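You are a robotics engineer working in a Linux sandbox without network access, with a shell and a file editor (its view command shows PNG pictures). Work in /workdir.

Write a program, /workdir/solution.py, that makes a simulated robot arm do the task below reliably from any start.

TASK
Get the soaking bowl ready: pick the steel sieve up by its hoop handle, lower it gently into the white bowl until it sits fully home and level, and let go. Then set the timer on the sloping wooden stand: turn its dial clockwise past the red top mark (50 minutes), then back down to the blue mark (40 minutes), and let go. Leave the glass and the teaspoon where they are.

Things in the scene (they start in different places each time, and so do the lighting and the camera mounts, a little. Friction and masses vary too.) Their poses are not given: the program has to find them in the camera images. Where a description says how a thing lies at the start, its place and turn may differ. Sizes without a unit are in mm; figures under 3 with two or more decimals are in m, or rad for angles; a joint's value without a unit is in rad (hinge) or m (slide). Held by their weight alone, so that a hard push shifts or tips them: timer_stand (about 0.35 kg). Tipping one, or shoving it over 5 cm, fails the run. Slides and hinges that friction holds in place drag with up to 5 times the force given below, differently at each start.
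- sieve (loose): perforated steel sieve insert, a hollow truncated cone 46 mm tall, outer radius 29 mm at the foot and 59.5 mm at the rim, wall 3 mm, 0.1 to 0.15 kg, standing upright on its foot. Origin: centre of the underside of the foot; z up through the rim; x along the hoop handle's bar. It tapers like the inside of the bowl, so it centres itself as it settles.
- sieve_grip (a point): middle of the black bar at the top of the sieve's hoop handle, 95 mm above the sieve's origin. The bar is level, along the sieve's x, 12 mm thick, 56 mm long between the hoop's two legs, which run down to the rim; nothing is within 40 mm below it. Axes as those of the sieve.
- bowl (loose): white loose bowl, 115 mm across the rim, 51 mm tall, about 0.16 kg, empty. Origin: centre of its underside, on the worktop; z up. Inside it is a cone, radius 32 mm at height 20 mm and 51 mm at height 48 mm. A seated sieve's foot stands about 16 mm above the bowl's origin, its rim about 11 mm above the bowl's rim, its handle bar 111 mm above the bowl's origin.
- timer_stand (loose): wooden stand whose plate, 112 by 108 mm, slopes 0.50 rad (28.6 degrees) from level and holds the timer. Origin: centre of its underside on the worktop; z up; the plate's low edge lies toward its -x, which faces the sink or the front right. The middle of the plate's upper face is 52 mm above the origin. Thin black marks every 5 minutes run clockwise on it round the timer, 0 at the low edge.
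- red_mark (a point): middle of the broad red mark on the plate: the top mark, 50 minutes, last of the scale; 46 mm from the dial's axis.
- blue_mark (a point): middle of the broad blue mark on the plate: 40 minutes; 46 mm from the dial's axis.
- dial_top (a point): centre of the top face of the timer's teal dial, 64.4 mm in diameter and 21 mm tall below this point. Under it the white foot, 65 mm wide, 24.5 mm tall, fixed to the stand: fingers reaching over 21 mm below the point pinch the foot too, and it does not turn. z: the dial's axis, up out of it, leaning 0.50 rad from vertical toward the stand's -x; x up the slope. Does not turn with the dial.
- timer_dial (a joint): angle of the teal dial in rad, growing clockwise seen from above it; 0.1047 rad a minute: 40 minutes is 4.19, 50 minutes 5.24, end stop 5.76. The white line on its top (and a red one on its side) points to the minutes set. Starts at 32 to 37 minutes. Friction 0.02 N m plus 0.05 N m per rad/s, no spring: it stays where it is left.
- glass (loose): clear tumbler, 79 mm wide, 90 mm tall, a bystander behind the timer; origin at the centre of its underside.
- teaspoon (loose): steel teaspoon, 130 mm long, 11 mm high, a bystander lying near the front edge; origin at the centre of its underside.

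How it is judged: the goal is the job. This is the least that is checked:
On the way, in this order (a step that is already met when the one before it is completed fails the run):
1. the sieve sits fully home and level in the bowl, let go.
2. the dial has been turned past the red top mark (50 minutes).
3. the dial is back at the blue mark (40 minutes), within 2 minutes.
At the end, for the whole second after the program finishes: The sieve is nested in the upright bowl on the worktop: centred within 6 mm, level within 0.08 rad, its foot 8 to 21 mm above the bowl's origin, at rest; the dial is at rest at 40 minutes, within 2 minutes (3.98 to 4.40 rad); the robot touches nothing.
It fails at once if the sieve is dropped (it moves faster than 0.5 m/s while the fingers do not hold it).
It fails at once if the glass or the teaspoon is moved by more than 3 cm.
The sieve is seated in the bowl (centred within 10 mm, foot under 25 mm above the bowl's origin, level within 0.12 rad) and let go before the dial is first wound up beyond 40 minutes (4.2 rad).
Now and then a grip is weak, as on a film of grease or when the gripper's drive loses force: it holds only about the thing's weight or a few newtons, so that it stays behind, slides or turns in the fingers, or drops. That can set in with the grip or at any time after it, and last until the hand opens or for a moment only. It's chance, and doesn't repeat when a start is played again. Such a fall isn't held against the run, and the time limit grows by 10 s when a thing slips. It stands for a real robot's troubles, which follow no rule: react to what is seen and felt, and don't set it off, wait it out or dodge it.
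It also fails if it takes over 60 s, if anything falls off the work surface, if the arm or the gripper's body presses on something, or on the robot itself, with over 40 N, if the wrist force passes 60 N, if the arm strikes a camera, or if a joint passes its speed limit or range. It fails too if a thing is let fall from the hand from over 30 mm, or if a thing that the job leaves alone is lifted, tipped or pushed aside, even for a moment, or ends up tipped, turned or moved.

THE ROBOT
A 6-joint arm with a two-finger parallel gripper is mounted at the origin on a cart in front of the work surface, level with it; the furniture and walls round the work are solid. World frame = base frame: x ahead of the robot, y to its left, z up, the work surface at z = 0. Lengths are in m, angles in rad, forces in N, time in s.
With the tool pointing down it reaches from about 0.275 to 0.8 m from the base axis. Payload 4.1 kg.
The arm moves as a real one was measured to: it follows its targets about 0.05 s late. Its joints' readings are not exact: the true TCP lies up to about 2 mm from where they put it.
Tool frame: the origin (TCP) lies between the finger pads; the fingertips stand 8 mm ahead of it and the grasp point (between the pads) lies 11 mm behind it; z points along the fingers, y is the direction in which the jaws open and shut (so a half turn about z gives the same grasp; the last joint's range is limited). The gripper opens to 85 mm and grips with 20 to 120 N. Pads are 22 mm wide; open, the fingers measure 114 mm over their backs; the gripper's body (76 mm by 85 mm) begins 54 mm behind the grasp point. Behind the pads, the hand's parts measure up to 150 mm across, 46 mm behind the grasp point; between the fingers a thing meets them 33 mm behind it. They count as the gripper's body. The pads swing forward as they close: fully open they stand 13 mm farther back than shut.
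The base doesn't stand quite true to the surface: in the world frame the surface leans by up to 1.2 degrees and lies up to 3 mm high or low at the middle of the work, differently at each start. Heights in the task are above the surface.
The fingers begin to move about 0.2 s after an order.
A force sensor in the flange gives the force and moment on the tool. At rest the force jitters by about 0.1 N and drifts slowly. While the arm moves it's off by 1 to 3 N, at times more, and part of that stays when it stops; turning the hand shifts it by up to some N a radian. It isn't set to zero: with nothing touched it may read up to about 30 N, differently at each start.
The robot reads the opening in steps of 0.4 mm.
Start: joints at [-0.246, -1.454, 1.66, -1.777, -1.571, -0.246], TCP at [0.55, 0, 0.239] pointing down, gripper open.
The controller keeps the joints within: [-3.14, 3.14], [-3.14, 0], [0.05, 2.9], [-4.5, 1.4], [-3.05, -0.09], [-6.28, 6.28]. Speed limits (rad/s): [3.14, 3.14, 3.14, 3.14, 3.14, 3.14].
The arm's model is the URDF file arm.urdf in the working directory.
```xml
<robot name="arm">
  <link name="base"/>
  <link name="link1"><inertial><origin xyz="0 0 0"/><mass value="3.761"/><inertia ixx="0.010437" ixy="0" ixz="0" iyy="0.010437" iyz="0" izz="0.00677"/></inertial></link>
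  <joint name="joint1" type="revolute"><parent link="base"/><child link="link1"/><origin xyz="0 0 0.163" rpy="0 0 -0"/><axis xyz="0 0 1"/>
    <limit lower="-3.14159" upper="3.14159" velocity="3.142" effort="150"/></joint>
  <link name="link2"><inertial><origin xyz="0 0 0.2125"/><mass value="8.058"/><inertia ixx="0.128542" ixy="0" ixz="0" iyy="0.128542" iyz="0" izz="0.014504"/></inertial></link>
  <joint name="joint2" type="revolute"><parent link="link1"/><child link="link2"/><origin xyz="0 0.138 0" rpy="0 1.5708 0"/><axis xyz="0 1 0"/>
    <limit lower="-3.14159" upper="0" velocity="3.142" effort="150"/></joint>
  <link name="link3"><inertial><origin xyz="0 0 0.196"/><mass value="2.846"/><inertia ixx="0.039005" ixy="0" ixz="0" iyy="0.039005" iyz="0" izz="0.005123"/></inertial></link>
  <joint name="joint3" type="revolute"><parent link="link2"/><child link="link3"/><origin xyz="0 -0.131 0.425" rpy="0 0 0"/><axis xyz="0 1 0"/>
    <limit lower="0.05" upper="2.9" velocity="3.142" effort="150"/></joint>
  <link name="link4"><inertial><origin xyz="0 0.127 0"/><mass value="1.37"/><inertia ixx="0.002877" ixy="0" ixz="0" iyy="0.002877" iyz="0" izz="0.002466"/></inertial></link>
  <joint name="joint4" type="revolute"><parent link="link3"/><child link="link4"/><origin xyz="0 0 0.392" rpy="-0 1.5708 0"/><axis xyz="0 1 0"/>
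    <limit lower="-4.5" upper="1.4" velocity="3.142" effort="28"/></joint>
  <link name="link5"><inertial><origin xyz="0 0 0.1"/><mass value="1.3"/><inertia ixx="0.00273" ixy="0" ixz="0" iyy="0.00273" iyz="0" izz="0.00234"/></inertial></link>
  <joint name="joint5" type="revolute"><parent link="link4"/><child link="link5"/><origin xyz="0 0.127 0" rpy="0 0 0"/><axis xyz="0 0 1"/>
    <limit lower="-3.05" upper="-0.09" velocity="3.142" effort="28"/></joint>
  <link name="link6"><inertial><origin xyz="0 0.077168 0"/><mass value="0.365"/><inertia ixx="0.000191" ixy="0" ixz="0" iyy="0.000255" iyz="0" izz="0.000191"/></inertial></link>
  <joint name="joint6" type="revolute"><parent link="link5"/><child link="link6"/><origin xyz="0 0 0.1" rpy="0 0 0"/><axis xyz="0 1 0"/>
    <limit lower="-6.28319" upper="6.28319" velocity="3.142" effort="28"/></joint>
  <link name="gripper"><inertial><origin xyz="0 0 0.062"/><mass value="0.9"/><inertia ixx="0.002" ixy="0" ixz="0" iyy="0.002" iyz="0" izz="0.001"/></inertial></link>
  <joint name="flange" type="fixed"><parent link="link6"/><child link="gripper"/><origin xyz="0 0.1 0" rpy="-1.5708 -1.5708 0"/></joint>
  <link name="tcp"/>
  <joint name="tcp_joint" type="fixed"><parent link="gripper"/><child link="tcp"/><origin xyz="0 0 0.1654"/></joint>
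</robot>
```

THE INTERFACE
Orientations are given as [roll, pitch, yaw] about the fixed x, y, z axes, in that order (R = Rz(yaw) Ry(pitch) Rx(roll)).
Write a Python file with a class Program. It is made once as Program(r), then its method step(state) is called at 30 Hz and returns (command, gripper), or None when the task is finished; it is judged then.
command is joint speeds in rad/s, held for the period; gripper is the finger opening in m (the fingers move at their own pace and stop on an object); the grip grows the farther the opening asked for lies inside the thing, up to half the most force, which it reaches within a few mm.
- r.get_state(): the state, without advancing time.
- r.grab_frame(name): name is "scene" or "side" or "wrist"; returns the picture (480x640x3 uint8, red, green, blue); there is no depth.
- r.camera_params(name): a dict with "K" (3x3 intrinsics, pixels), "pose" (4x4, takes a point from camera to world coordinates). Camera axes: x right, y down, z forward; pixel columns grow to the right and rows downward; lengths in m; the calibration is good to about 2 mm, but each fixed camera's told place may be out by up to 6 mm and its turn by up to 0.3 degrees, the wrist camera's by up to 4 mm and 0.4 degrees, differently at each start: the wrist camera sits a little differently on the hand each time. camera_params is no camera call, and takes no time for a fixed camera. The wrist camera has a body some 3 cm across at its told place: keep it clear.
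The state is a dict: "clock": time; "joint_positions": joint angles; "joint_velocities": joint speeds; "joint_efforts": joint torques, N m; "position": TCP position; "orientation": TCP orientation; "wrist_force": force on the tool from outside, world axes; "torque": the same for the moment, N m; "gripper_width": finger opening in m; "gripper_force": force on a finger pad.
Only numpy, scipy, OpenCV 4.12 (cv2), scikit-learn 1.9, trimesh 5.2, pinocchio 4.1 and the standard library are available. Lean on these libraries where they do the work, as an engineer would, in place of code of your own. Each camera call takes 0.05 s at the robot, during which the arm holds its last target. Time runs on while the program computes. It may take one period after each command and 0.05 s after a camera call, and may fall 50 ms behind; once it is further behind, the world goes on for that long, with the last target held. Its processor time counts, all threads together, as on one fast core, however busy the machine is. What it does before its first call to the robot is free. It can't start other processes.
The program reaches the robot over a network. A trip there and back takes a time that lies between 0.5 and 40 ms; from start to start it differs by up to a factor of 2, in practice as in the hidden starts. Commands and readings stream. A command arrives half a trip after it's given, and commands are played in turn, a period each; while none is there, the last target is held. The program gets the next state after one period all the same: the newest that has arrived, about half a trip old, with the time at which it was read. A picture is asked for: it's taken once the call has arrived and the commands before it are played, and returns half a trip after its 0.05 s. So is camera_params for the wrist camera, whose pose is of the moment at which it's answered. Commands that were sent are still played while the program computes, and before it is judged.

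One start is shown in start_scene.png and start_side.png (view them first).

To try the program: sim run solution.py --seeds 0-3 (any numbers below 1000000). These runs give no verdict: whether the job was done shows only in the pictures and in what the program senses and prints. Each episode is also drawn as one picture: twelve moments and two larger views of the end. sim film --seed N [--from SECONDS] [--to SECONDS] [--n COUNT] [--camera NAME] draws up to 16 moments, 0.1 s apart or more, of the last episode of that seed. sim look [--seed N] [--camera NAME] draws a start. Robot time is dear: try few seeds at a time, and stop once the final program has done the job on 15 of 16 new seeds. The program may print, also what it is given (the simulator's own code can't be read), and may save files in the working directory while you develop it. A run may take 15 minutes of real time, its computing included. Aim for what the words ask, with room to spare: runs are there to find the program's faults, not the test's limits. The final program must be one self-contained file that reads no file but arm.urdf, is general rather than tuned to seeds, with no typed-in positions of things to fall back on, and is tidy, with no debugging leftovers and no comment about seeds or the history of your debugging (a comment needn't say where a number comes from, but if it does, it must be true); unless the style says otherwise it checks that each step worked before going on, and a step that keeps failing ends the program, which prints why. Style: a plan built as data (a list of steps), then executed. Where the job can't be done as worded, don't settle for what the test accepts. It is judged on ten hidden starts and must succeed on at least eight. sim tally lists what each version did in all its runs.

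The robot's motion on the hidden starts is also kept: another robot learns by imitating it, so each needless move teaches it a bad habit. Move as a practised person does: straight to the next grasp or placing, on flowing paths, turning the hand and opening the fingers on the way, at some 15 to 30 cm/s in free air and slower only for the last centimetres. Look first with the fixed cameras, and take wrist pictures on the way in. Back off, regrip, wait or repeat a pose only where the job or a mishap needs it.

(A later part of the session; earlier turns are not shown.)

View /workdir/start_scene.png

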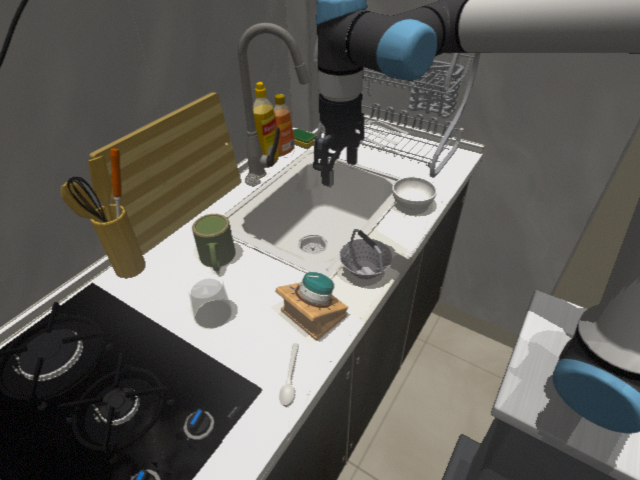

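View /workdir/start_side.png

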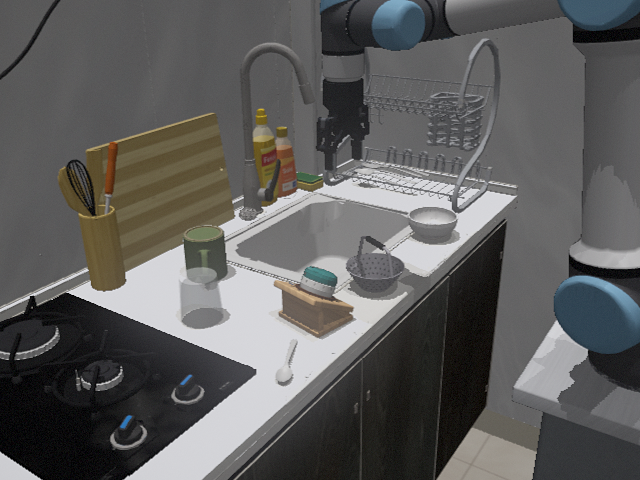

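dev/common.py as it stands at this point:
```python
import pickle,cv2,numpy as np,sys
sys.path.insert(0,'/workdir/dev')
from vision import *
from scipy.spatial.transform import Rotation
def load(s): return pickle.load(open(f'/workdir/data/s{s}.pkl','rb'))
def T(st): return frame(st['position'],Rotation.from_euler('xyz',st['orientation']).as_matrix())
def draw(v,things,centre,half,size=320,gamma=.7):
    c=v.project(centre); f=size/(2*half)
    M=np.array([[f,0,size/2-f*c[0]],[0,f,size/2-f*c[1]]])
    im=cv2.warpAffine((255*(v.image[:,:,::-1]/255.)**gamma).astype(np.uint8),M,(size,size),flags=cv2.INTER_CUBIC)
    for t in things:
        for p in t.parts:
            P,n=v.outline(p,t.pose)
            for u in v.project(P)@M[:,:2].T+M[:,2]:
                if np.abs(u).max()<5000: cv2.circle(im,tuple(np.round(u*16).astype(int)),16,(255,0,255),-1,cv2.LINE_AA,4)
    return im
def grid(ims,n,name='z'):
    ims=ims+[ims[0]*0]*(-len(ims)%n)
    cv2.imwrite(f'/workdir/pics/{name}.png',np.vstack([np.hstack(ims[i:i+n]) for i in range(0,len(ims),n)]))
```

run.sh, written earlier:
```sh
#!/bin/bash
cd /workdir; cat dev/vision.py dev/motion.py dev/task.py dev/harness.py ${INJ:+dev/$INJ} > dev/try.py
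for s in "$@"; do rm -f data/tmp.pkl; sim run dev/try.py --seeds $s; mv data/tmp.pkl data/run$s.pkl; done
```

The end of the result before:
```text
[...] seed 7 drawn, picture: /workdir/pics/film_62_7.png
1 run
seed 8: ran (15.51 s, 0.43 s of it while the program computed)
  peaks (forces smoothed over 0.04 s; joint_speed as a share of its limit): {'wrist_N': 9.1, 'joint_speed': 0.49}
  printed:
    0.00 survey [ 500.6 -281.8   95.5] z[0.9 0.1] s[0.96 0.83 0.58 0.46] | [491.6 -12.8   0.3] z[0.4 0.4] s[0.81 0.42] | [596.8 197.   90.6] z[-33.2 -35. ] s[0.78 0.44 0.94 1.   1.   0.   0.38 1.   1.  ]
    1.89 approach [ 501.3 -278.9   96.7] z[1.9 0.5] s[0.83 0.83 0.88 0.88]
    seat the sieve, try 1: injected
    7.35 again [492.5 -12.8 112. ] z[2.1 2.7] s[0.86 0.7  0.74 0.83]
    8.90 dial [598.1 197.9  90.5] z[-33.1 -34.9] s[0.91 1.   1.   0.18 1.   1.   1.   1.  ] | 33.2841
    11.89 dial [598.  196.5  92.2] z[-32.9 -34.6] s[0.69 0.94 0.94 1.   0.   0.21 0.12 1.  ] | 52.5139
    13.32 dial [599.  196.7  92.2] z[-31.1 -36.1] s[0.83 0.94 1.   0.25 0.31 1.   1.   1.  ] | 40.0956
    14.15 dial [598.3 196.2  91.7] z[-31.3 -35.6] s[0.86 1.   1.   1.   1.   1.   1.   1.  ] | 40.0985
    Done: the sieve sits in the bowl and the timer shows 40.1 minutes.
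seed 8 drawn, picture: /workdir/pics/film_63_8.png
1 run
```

```bash
cd /workdir; sim film --seed 7 --from 6 --to 13.5 --n 12 --camera side
```

View /workdir/pics/film_63_8.png

```text
picture: /workdir/pics/part_0_7.png
```

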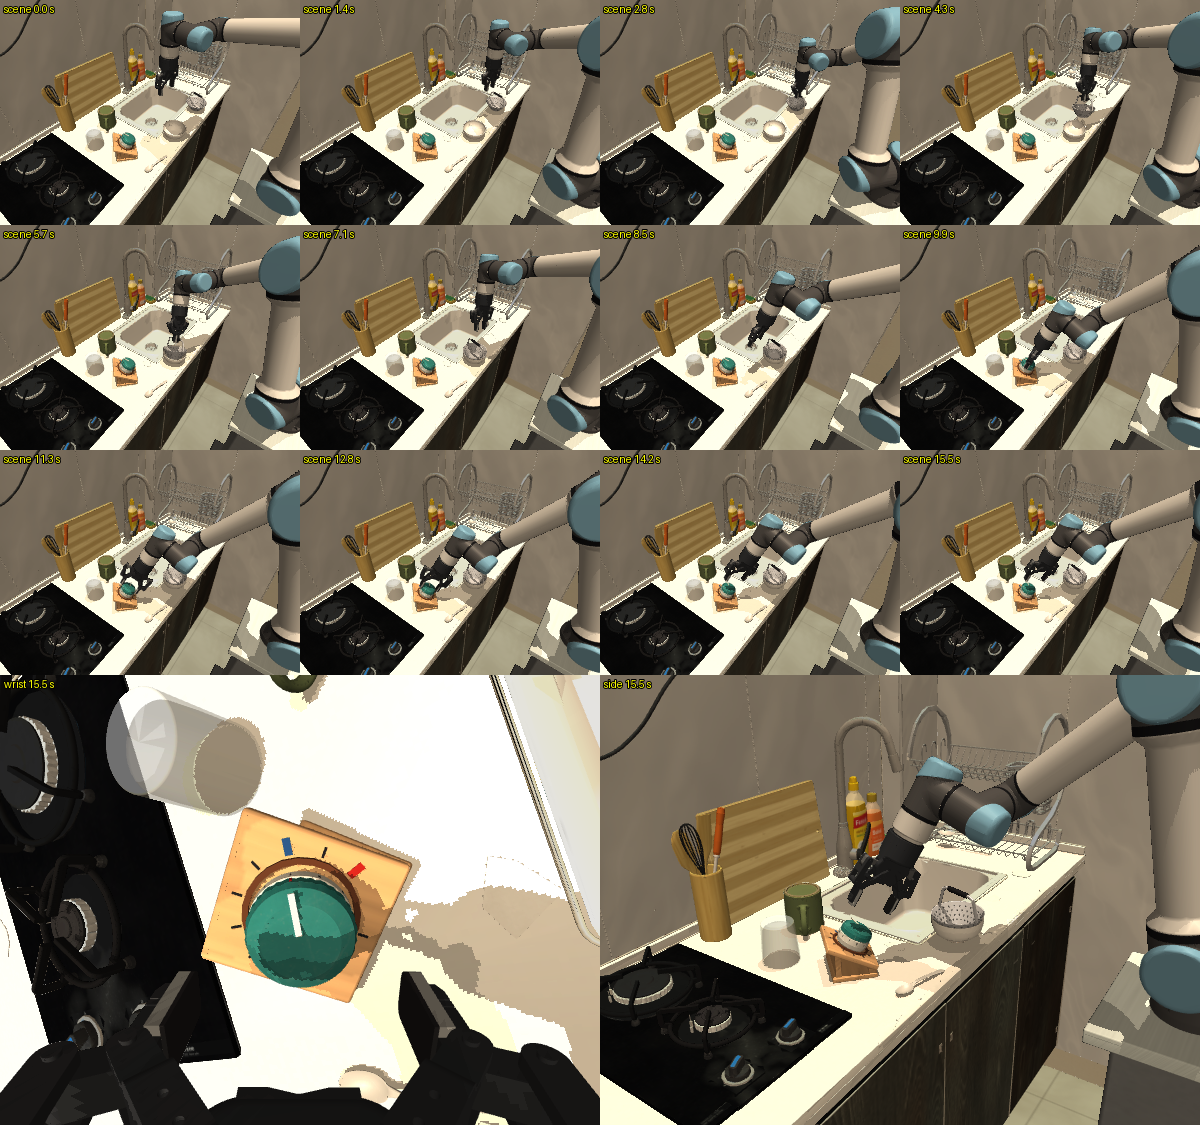

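View /workdir/pics/part_0_7.png

```bash
cd /workdir/dev; ./run.sh 18 21 24 26 27 37 2>&1 | grep -v drawn
```

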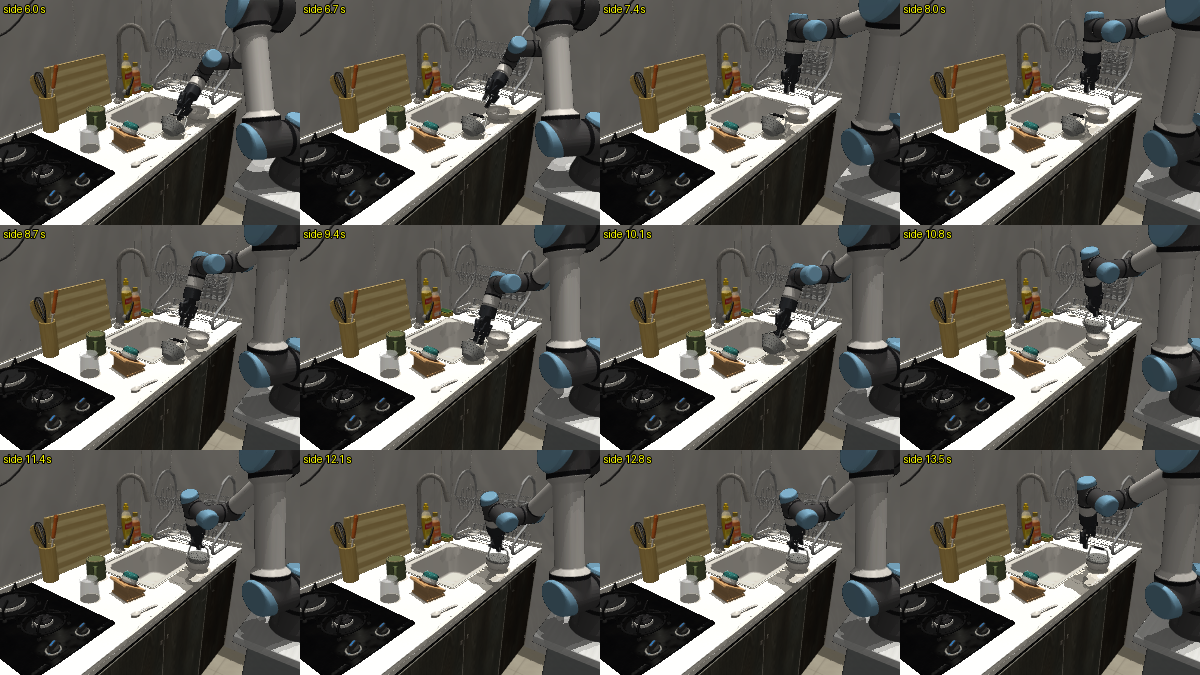

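```text
seed 18: ran (13.37 s, 0.24 s of it while the program computed)
  peaks (forces smoothed over 0.04 s; joint_speed as a share of its limit): {'wrist_N': 10.17, 'joint_speed': 0.49}
  printed:
    0.00 survey [491.5 -33.6  95.3] z[-0.4  0.2] s[0.87 0.83 0.61 0.67] | [ 500.5 -266.7   -2.6] z[-0.2  0.2] s[0.7  0.67] | [484.5 116.3  91.4] z[ -0.8 -48.3] s[0.81 0.46 1.   1.   1.   1.   1.   1.   1.  ]
    0.91 approach [490.8 -33.5  94.1] z[-0.5  0.2] s[0.85 0.85 0.6  0.54]
    3.33 held [ 500.5 -260.4  167.6] z[-0.4 -0.5] s[0.5  0.83 0.5  0.46] | d[ 0.5  0.2 -0.9] r[ 0.7  0.1 -0.2]
    3.33 bowl [ 500.3 -266.1   -2.6] z[-0.2  0.2] s[0.22 0.31] | d[-0.2  0.6  0. ] r[-0. -0. -0.]
    4.53 seat 0.0056 | [-0.57  1.64  5.02]
    5.20 seated [ 500.3 -266.5  110.9] z[ 0.2 -0.3] s[0.81 0.79 0.56 0.54] | d[ 0.1 -0.   2.5] r[ 0.5  0.5 -0.5]
    7.06 dial [485.4 116.8  91.9] z[ -1.1 -48.4] s[0.91 1.   1.   0.   1.   1.   1.   1.  ] | 36.3072
    9.75 dial [486.4 116.4  92.8] z[ -0.9 -48.2] s[0.78 1.   1.   1.   0.   0.   1.   1.  ] | 52.6014
    11.18 dial [486.4 116.6  93. ] z[ -0.4 -47.9] s[0.86 1.   1.   0.   1.   1.   1.   1.  ] | 39.8722
    12.00 dial [485.7 115.4  93.1] z[ -1.2 -47.9] s[0.91 1.   1.   0.42 1.   1.   1.   1.  ] | 39.8226
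    Done: the sieve sits in the bowl and the timer shows 39.8 minutes.
1 run
seed 21: ran (14.68 s, 0.25 s of it while the program computed)
  peaks (forces smoothed over 0.04 s; joint_speed as a share of its limit): {'wrist_N': 8.72, 'joint_speed': 0.57}
  printed:
    0.00 survey [ 499.7 -233.6  101.8] z[1.  0.7] s[0.94 0.85 0.54 0.67] | [500.2 -42.9   4.5] z[0.4 0.5] s[0.73 0.71] | [606.7 202.7  91.3] z[ 10.7 -46.5] s[0.73 0.35 0.81 0.12 1.   1.   0.   0.   0.92]
    1.65 approach [ 497.7 -230.6  101.8] z[2.  1.6] s[0.85 0.9  0.9  0.75]
    3.83 held [501.7 -51.1 174. ] z[2.3 0.4] s[0.54 0.65 0.81 0.54] | d[ 0.9 -0.1  0.2] r[-0.1 -1.4  0.3]
    3.83 bowl [500.2 -42.9   4.5] z[0.4 0.5] s[0. 0.] | d[0. 0. 0.] r[-0.  0. -0.]
    6.05 seat 0.0139 | [ 0.5  -0.48  2.7 ]
    6.68 seated [500.6 -39.3 115.3] z[2.4 3.2] s[0.85 0.81 0.83 0.88] | d[-0.4  2.7 -0.2] r[-2.1  1.2 -0.9]
    8.18 dial [608.6 203.5  91.9] z[ 10.7 -46.3] s[0.89 0.94 0.88 0.27 1.   0.93 1.   0.92] | 33.3828
    11.16 dial [609.5 203.   92.8] z[  9.3 -46.6] s[0.84 0.88 0.88 1.   0.   0.   0.31 0.94] | 52.1809
    12.55 dial [609.9 203.6  93. ] z[ 11.8 -45.9] s[0.8  0.88 0.56 0.38 0.19 0.94 0.94 0.94] | 40.296
    13.33 dial [609.7 202.8  92.5] z[ 11.5 -45.8] s[0.86 0.94 0.88 0.92 1.   0.93 1.   0.93] | 40.2677
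    Done: the sieve sits in the bowl and the timer shows 40.3 minutes.
1 run
seed 24: ran (14.09 s, 0.33 s of it while the program computed)
  peaks (forces smoothed over 0.04 s; joint_speed as a share of its limit): {'wrist_N': 8.12, 'joint_speed': 0.49}
  printed:
    0.00 survey [491.3 -60.   93.5] z[-0.9 -1.8] s[0.93 0.8  0.69 0.92] | [ 497.7 -265.4   -5.7] z[-0.2 -0.1] s[0.59 0.66] | [613.6 160.7  95.9] z[ 14.4 -46. ] s[0.79 0.52 1.   1.   1.   1.   1.   1.   1.  ]
    1.06 approach [490.7 -59.5  93.6] z[-0.9 -1.9] s[0.85 0.85 0.94 0.75]
    3.34 held [ 497.  -258.7  163.3] z[ 0.  -1.3] s[0.62 0.81 0.81 0.75] | d[-0.1 -0.1  0.5] r[-0.2 -0.7  0.3]
    3.34 bowl [ 495.1 -265.2   -5.7] z[-0.3 -0.1] s[0.44 0.56] | d[-2.6  0.1  0. ] r[-0. -0. -0.]
    4.66 seat 0.0067 | [-1.72  0.47  4.53]
    5.29 seated [ 494.6 -266.6  105.9] z[-0.2 -2.4] s[0.81 0.83 0.88 0.79] | d[-0.  -0.7  0.6] r[1.4 0.4 0.1]
    7.48 dial [614.7 159.7  95.7] z[ 14.1 -46.4] s[0.89 1.   1.   0.09 1.   1.   1.   1.  ] | 32.6568
    10.53 dial [615.6 159.4  96.4] z[ 13.2 -46.6] s[0.75 1.   1.   1.   0.07 0.14 0.19 1.  ] | 52.4394
    11.96 dial [615.4 160.   96.4] z[ 16.  -45.7] s[0.81 1.   1.   0.12 0.06 1.   1.   1.  ] | 40.313
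    12.74 dial [614.9 159.2  95.8] z[ 15.4 -46.2] s[0.91 1.   1.   1.   1.   1.   1.   1.  ] | 40.2872
    Done: the sieve sits in the bowl and the timer shows 40.3 minutes.
1 run
seed 26: stopped at 2.98 s: the program stopped with an error, or used up its computing time (2.98 s, 0.24 s of it while the program computed)
  peaks (forces smoothed over 0.04 s; joint_speed as a share of its limit): {'wrist_N': 1.8, 'joint_speed': 0.16}
  printed:
    Traceback (most recent call last):
      File "/workdir/dev/try.py", line 1040, in step
        try: o=super().step(st)
               ~~~~~~~~~~~~^^^^
      File "/workdir/dev/try.py", line 1007, in step
        next(self.run)
        ~~~~^^^^^^^^^^
      File "/workdir/dev/try.py", line 991, in execute
        yield from self.perform(stage.recovery)
      File "/workdir/dev/try.py", line 984, in perform
        yield from getattr(self.job, name)(*arguments) or ()
      File "/workdir/dev/try.py", line 896, in find_sieve_again
        self.seated = self.sits_home()
                      ~~~~~~~~~~~~~~^^
      File "/workdir/dev/try.py", line 859, in sits_home
        seat, pose = self.seat_pose(), self.sieve.pose
                     ~~~~~~~~~~~~~~^^
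      File "/workdir/dev/try.py", line 798, in seat_pose
        position = apply(self.bowl.pose, BOWL_HEIGHT * Z) + (SEAT_HEIGHT + BAR_HEIGHT - BOWL_HEIGHT) * self.up
                                                            ~~~~~~~~~~~~~~~~~~~~~~~~~~~~~~~~~~~~~~~~~^~~~~~~~~
    TypeError: unsupported operand type(s) for *: 'float' and 'NoneType'
    0.00 survey [ 500.6 -264.7   97.8] z[0.5 0.2] s[0.91 0.89 0.62 0.58] | [494.6 -71.3  -0.2] z[0.2 0.4] s[0.81 0.54] | [494.4 207.9  88.2] z[ -4.3 -48. ] s[0.69 0.35 1.   1.   1.   0.7  1.   1.   1.  ]
    1.80 approach [ 499.1 -265.6   95.3] z[0.7 0.8] s[0.35 0.71 0.54 0.71]
    seat the sieve, try 1: the handle is not where it was seen
    2.83 again [ 498.8 -264.5   97.1] z[-0.4  1.3] s[0.91 0.91 0.64 0.79]
1 run
seed 27: ran (13.87 s, 0.37 s of it while the program computed)
  peaks (forces smoothed over 0.04 s; joint_speed as a share of its limit): {'wrist_N': 9.68, 'joint_speed': 0.49}
  printed:
    0.00 survey [498.  -67.9  96.6] z[-0.3 -1.3] s[0.92 0.82 0.71 0.96] | [ 503.1 -249.6   -1.5] z[ 0.1 -0.2] s[0.67 0.64] | [627.1 211.5  98.4] z[ 18.  -44.7] s[0.68 0.37 0.94 0.   0.73 0.12 0.   0.   0.62]
    1.01 approach [496.9 -66.9  95.7] z[-0.1 -1. ] s[0.88 0.77 0.88 0.75]
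    3.17 held [ 502.1 -240.5  167.6] z[-0.7 -1.4] s[0.62 0.79 0.77 0.46] | d[-0.7  0.2  0.5] r[ 1.   0.2 -0.8]
    3.17 bowl [ 500.9 -247.3   -1.5] z[ 0.1 -0.2] s[0.44 0.53] | d[-2.2  2.3  0. ] r[-0. -0. -0.]
    4.62 seat 0.0077 | [-1.45  1.24  4.6 ]
    5.25 seated [ 501.1 -249.3  108.8] z[ 0.5 -2.5] s[0.85 0.79 0.81 0.79] | d[ 0.2 -1.5 -0.7] r[ 1.9  0.5 -0.2]
    7.60 dial [629.  212.6  97.7] z[ 17.8 -45. ] s[0.88 0.94 0.81 0.   1.   1.   0.93 1.  ] | 36.4081
    10.26 dial [630.1 212.8  98.4] z[ 17.6 -44.9] s[0.83 0.88 0.94 1.   0.14 0.   0.88 1.  ] | 52.469
    11.68 dial [629.5 213.   98.4] z[ 18.3 -44.5] s[0.84 1.   0.69 0.   0.94 1.   1.   0.94] | 40.0327
    12.46 dial [629.4 211.8  98. ] z[ 17.1 -45.1] s[0.91 0.88 0.94 0.42 1.   0.93 0.93 1.  ] | 39.8586
    Done: the sieve sits in the bowl and the timer shows 39.9 minutes.
1 run
seed 37: ran (13.76 s, 0.22 s of it while the program computed)
  peaks (forces smoothed over 0.04 s; joint_speed as a share of its limit): {'wrist_N': 8.26, 'joint_speed': 0.56}
  printed:
    0.00 survey [498.8 -37.2  95. ] z[0.7 1.3] s[0.88 0.9  0.67 0.96] | [ 492.1 -276.3    1.8] z[0.4 0.7] s[0.59 0.57] | [626.3 164.3  87.1] z[-40.9 -24.7] s[0.86 0.55 1.   1.   1.   1.   1.   1.   1.  ]
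    0.88 approach [498.3 -36.6  95.8] z[1.1 1.8] s[0.88 0.92 0.92 0.83]
    3.33 held [ 492.4 -269.   171. ] z[0.3 1.4] s[0.67 0.73 0.77 0.83] | d[-0.8 -0.   0.1] r[0.3 0.3 0.1]
    3.33 bowl [ 491.8 -274.9    1.8] z[0.4 0.7] s[0.47 0.56] | d[-0.4  1.4 -0. ] r[-0. -0.  0.]
    4.26 seat 0.0035 | [0.2  2.11 4.11]
    4.89 seated [ 493.1 -271.9  115.9] z[2.  2.8] s[0.85 0.9  0.85 0.83] | d[0.8 1.9 3.1] r[-1.5  1.3  0.6]
    7.17 dial [626.6 163.5  88.7] z[-41.1 -24.1] s[0.89 1.   1.   0.18 1.   1.   1.   1.  ] | 32.9432
    10.19 dial [626.7 162.5  89.3] z[-40.5 -24.3] s[0.86 1.   0.75 1.   0.   0.   0.13 1.  ] | 52.6893
    11.62 dial [627.3 163.1  89.3] z[-39.2 -25.9] s[0.83 0.94 1.   0.19 0.   1.   1.   1.  ] | 40.1979
    12.40 dial [626.3 162.5  89. ] z[-39.6 -25.1] s[0.81 1.   1.   1.   1.   1.   1.   1.  ] | 40.1504
    Done: the sieve sits in the bowl and the timer shows 40.2 minutes.
1 run
```

```bash
cd /workdir/dev; python show.py 21 4.2 6.4 | awk 'NR%3==1'; python show.py 26
```

View /workdir/pics/z.png

```text
cpu [(0.0, 0.545), (1.65, 0.036), (3.83, 0.054), (6.68, 0.031), (8.18, 0.05), (11.16, 0.035), (12.55, 0.057), (13.33, 0.044)]
4.28 [500.2 -41.6 117.9] [ 0.4 -0.7 -1. ] 11.0 21
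4.38 [500.2 -41.7 111.5] [ 0.2 -0.9 -1.3] 11.0 21
4.48 [500.3 -41.7 110.2] [ 0.4 -0.9 -0.4] 11.0 21
4.58 [500.3 -41.7 109.5] [ 0.  -0.8 -0.1] 11.0 21
4.68 [500.3 -41.7 108.7] [ 0.2 -0.5 -0.3] 11.0 21
4.78 [500.3 -41.7 107.9] [ 0.4 -0.7 -0.4] 11.0 21
4.88 [500.3 -41.7 107.1] [ 0.5 -0.7 -0.4] 11.0 21
4.98 [500.3 -41.7 106.3] [ 0.1 -0.3  0.3] 11.0 21
5.08 [500.3 -41.7 105.5] [ 0.1 -0.3  0.6] 11.0 21
5.18 [500.5 -41.7 104.9] [0.3 0.1 2.8] 11.0 21
5.28 [500.5 -41.7 104.2] [ 0.7 -0.1  3.1] 11.0 22
5.38 [500.6 -41.7 103.4] [ 0.6 -0.2  3.2] 11.0 22
5.48 [500.6 -41.7 102.6] [1.2 0.4 2.9] 11.0 21
5.58 [500.6 -41.7 101.8] [0.9 0.2 3.2] 11.0 21
5.68 [500.6 -41.7 101. ] [0.8 0.2 2.9] 11.3 21
5.78 [500.6 -41.7 100.2] [ 1.  -0.1  2.6] 11.3 21
5.88 [500.6 -41.7  99.4] [0.9 0.1 2.9] 11.3 21
5.98 [500.6 -41.7  98.6] [ 0.8 -0.2  2.9] 11.3 21
6.08 [500.6 -41.7  97.8] [ 0.8 -0.1  2.7] 11.3 21
6.18 [500.5 -41.7  97.7] [ 0.9 -0.1  2.7] 11.3 21
6.28 [500.5 -41.7  97.6] [ 0.3 -1.2  0.9] 14.9 0
6.38 [500.3 -41.7  98.1] [ 0.1 -1.  -0.6] 29.4 0
cpu [(0.0, 0.5), (1.8, 0.031)]
```

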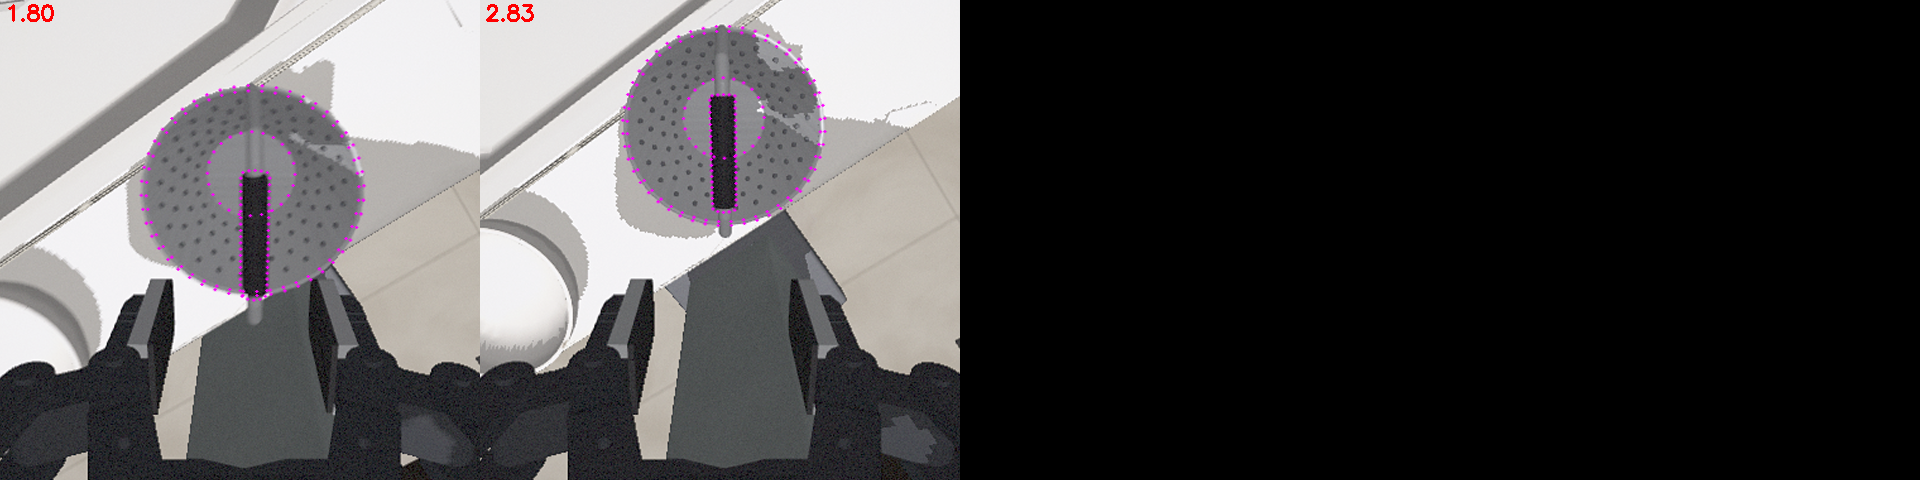

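```bash
cd /workdir/dev; python - <<'E'
from common import *
ims=[]
for s,i in((26,1),(26,2),(21,1),(27,4)):
    L=pickle.load(open(f'../data/run{s}.pkl','rb')); im,K,pose,t=L['pics'][i]; v=View(im,K,pose,1)
    n=[n for n in L['notes'] if n[1]==i][0]; ims.append(draw(v,[Thing([BAR] if i<3 else MARKS,n[2][0],0)],apply(n[2][0],-.02*Z),60,480,1))
grid(ims,4)
E
```

View /workdir/pics/z.png

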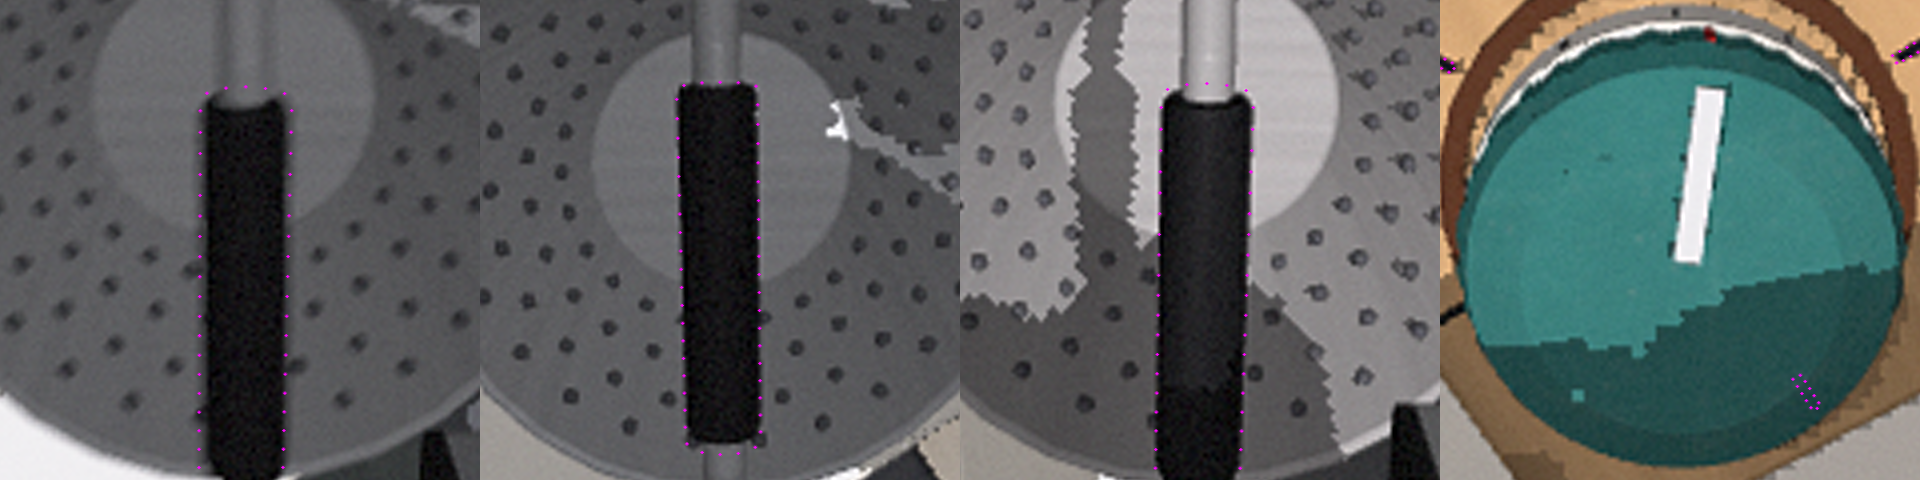

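```bash
cd /workdir/dev; sed -i 's/(found \& (np.abs(miss) < 1))/(found \& (np.abs(miss) < (1.6 if view.close_up else 1)))/' vision.py; python show.py 21 2.3 4.2 | awk 'NR%2==0' | cut -c1-70; python - <<'E'
from common import *
np.set_printoptions(precision=2,suppress=True)
rng=np.random.default_rng(0); good=[];bad=[]
for s in (1,2,3,4,5,6,7,8,18,21,24,26,27,37):
    L=pickle.load(open(f'../data/run{s}.pkl','rb'))
    for tag,i,P,k in L['notes']:
        if tag in('approach','seated'):
            im,K,pose,t=L['pics'][i]
            for mag in (.005,.005,.03,.03,.05):
                v=View(im,K,pose,.3); d=unit(rng.normal(size=3)*[1,1,.3])*mag
                th=Thing(SIEVE,frame(d)@P[0],(.005,.005,.005,.05,.05,.1)); fit([th],[v],.008)
                e=np.linalg.norm((th.pose-P[0])[:3,3]); a=angle_between(th.pose[:3,2],P[0][:3,2])
                (good if mag<.01 else bad).append((*th.support,np.mean(th.support),e*1e3,a))
good=np.array(good);bad=np.array(bad);bad=bad[bad[:,5]>4]
print(np.percentile(good,[0,5,50,95,100],axis=0));print(np.percentile(bad,[50,90,98,100],axis=0))
E
```

```text
2.33 [ 497.4 -230.7   91. ] [-4.  -3.3 -0.2] 45.0 0
2.40 [ 497.4 -230.7   90.5] [-4.4 -3.2 -0. ] 36.8 0
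2.47 [ 497.5 -230.8   90.7] [-3.7 -3.1  0. ] 26.9 0
2.53 [ 497.5 -230.8   90.7] [-3.7 -3.   0.2] 16.6 0
2.60 [ 497.5 -230.8   90.8] [-3.8 -3.2  0.4] 9.9 58
2.67 [ 497.5 -230.8   90.8] [-3.7 -3.3  0.3] 9.9 58
2.73 [ 497.4 -230.7   91.1] [-3.8 -3.3 -2.4] 9.9 58
2.80 [ 497.2 -230.6   94.4] [-4.7 -3.3 -3.1] 10.3 47
2.87 [ 497.2 -230.6  101.6] [-3.7 -3.3 -3.3] 11.0 23
2.93 [ 497.3 -230.6  112. ] [-4.  -3.2 -2.3] 11.0 21
3.00 [ 497.4 -230.2  124.1] [-4.1 -4.2 -1.8] 11.0 21
3.07 [ 497.5 -226.8  136.6] [-4.8 -4.  -1.4] 11.0 21
3.13 [ 497.7 -219.5  148.1] [-4.  -4.5 -0.5] 11.0 21
3.20 [ 498.  -208.3  157.2] [-3.6 -4.5  0.1] 11.0 21
3.27 [ 498.3 -193.9  162.9] [-3.4 -4.  -0.2] 11.0 21
3.33 [ 498.7 -176.9  164.7] [-4.2 -4.6 -0.5] 11.0 21
3.40 [ 498.9 -158.1  164.6] [-4.9 -3.6 -1.4] 11.0 21
3.47 [ 499.2 -138.4  164.4] [-3.9 -2.5 -1.1] 11.0 21
3.53 [ 499.6 -118.6  164.4] [-4.7 -2.6 -2. ] 11.0 21
3.60 [499.9 -99.6 164.4] [-3.7 -2.7 -1. ] 11.0 21
3.67 [500.2 -82.2 164.4] [-4.7 -2.9 -1.3] 11.0 21
3.73 [500.5 -67.2 164.4] [-4.2 -1.9 -0.9] 11.0 21
3.80 [500.7 -55.3 164.1] [-4.1 -2.4 -0.4] 11.0 21
3.92 [500.8 -45.5 160.4] [ 0.2 -2.1  0.8] 11.0 21
3.98 [501.1 -42.9 155.9] [0.6 0.  1.8] 11.0 21
4.05 [500.9 -41.9 148. ] [-0.7 -0.9  0.4] 11.0 21
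4.12 [500.6 -41.8 138.8] [ 0.3 -1.8  0.1] 11.0 21
4.18 [500.3 -41.7 129.5] [ 0.2 -1.1 -0.4] 11.0 21
[[0.54 0.67 0.31 0.33 0.66 0.01 0.  ]
 [0.85 0.81 0.52 0.42 0.67 0.02 0.  ]
 [0.9  0.92 0.88 0.83 0.88 0.1  0.  ]
 [0.94 1.   0.96 0.92 0.92 1.31 0.02]
 [0.98 1.   1.   1.   0.94 2.38 0.02]]
[[ 0.31  0.27  0.19  0.25  0.26 32.75  0.02]
 [ 0.54  0.38  0.27  0.38  0.33 50.05  0.04]
 [ 0.65  0.42  0.3   0.46  0.36 51.8   0.05]
 [ 0.67  0.42  0.31  0.5   0.41 52.06  0.06]]
```

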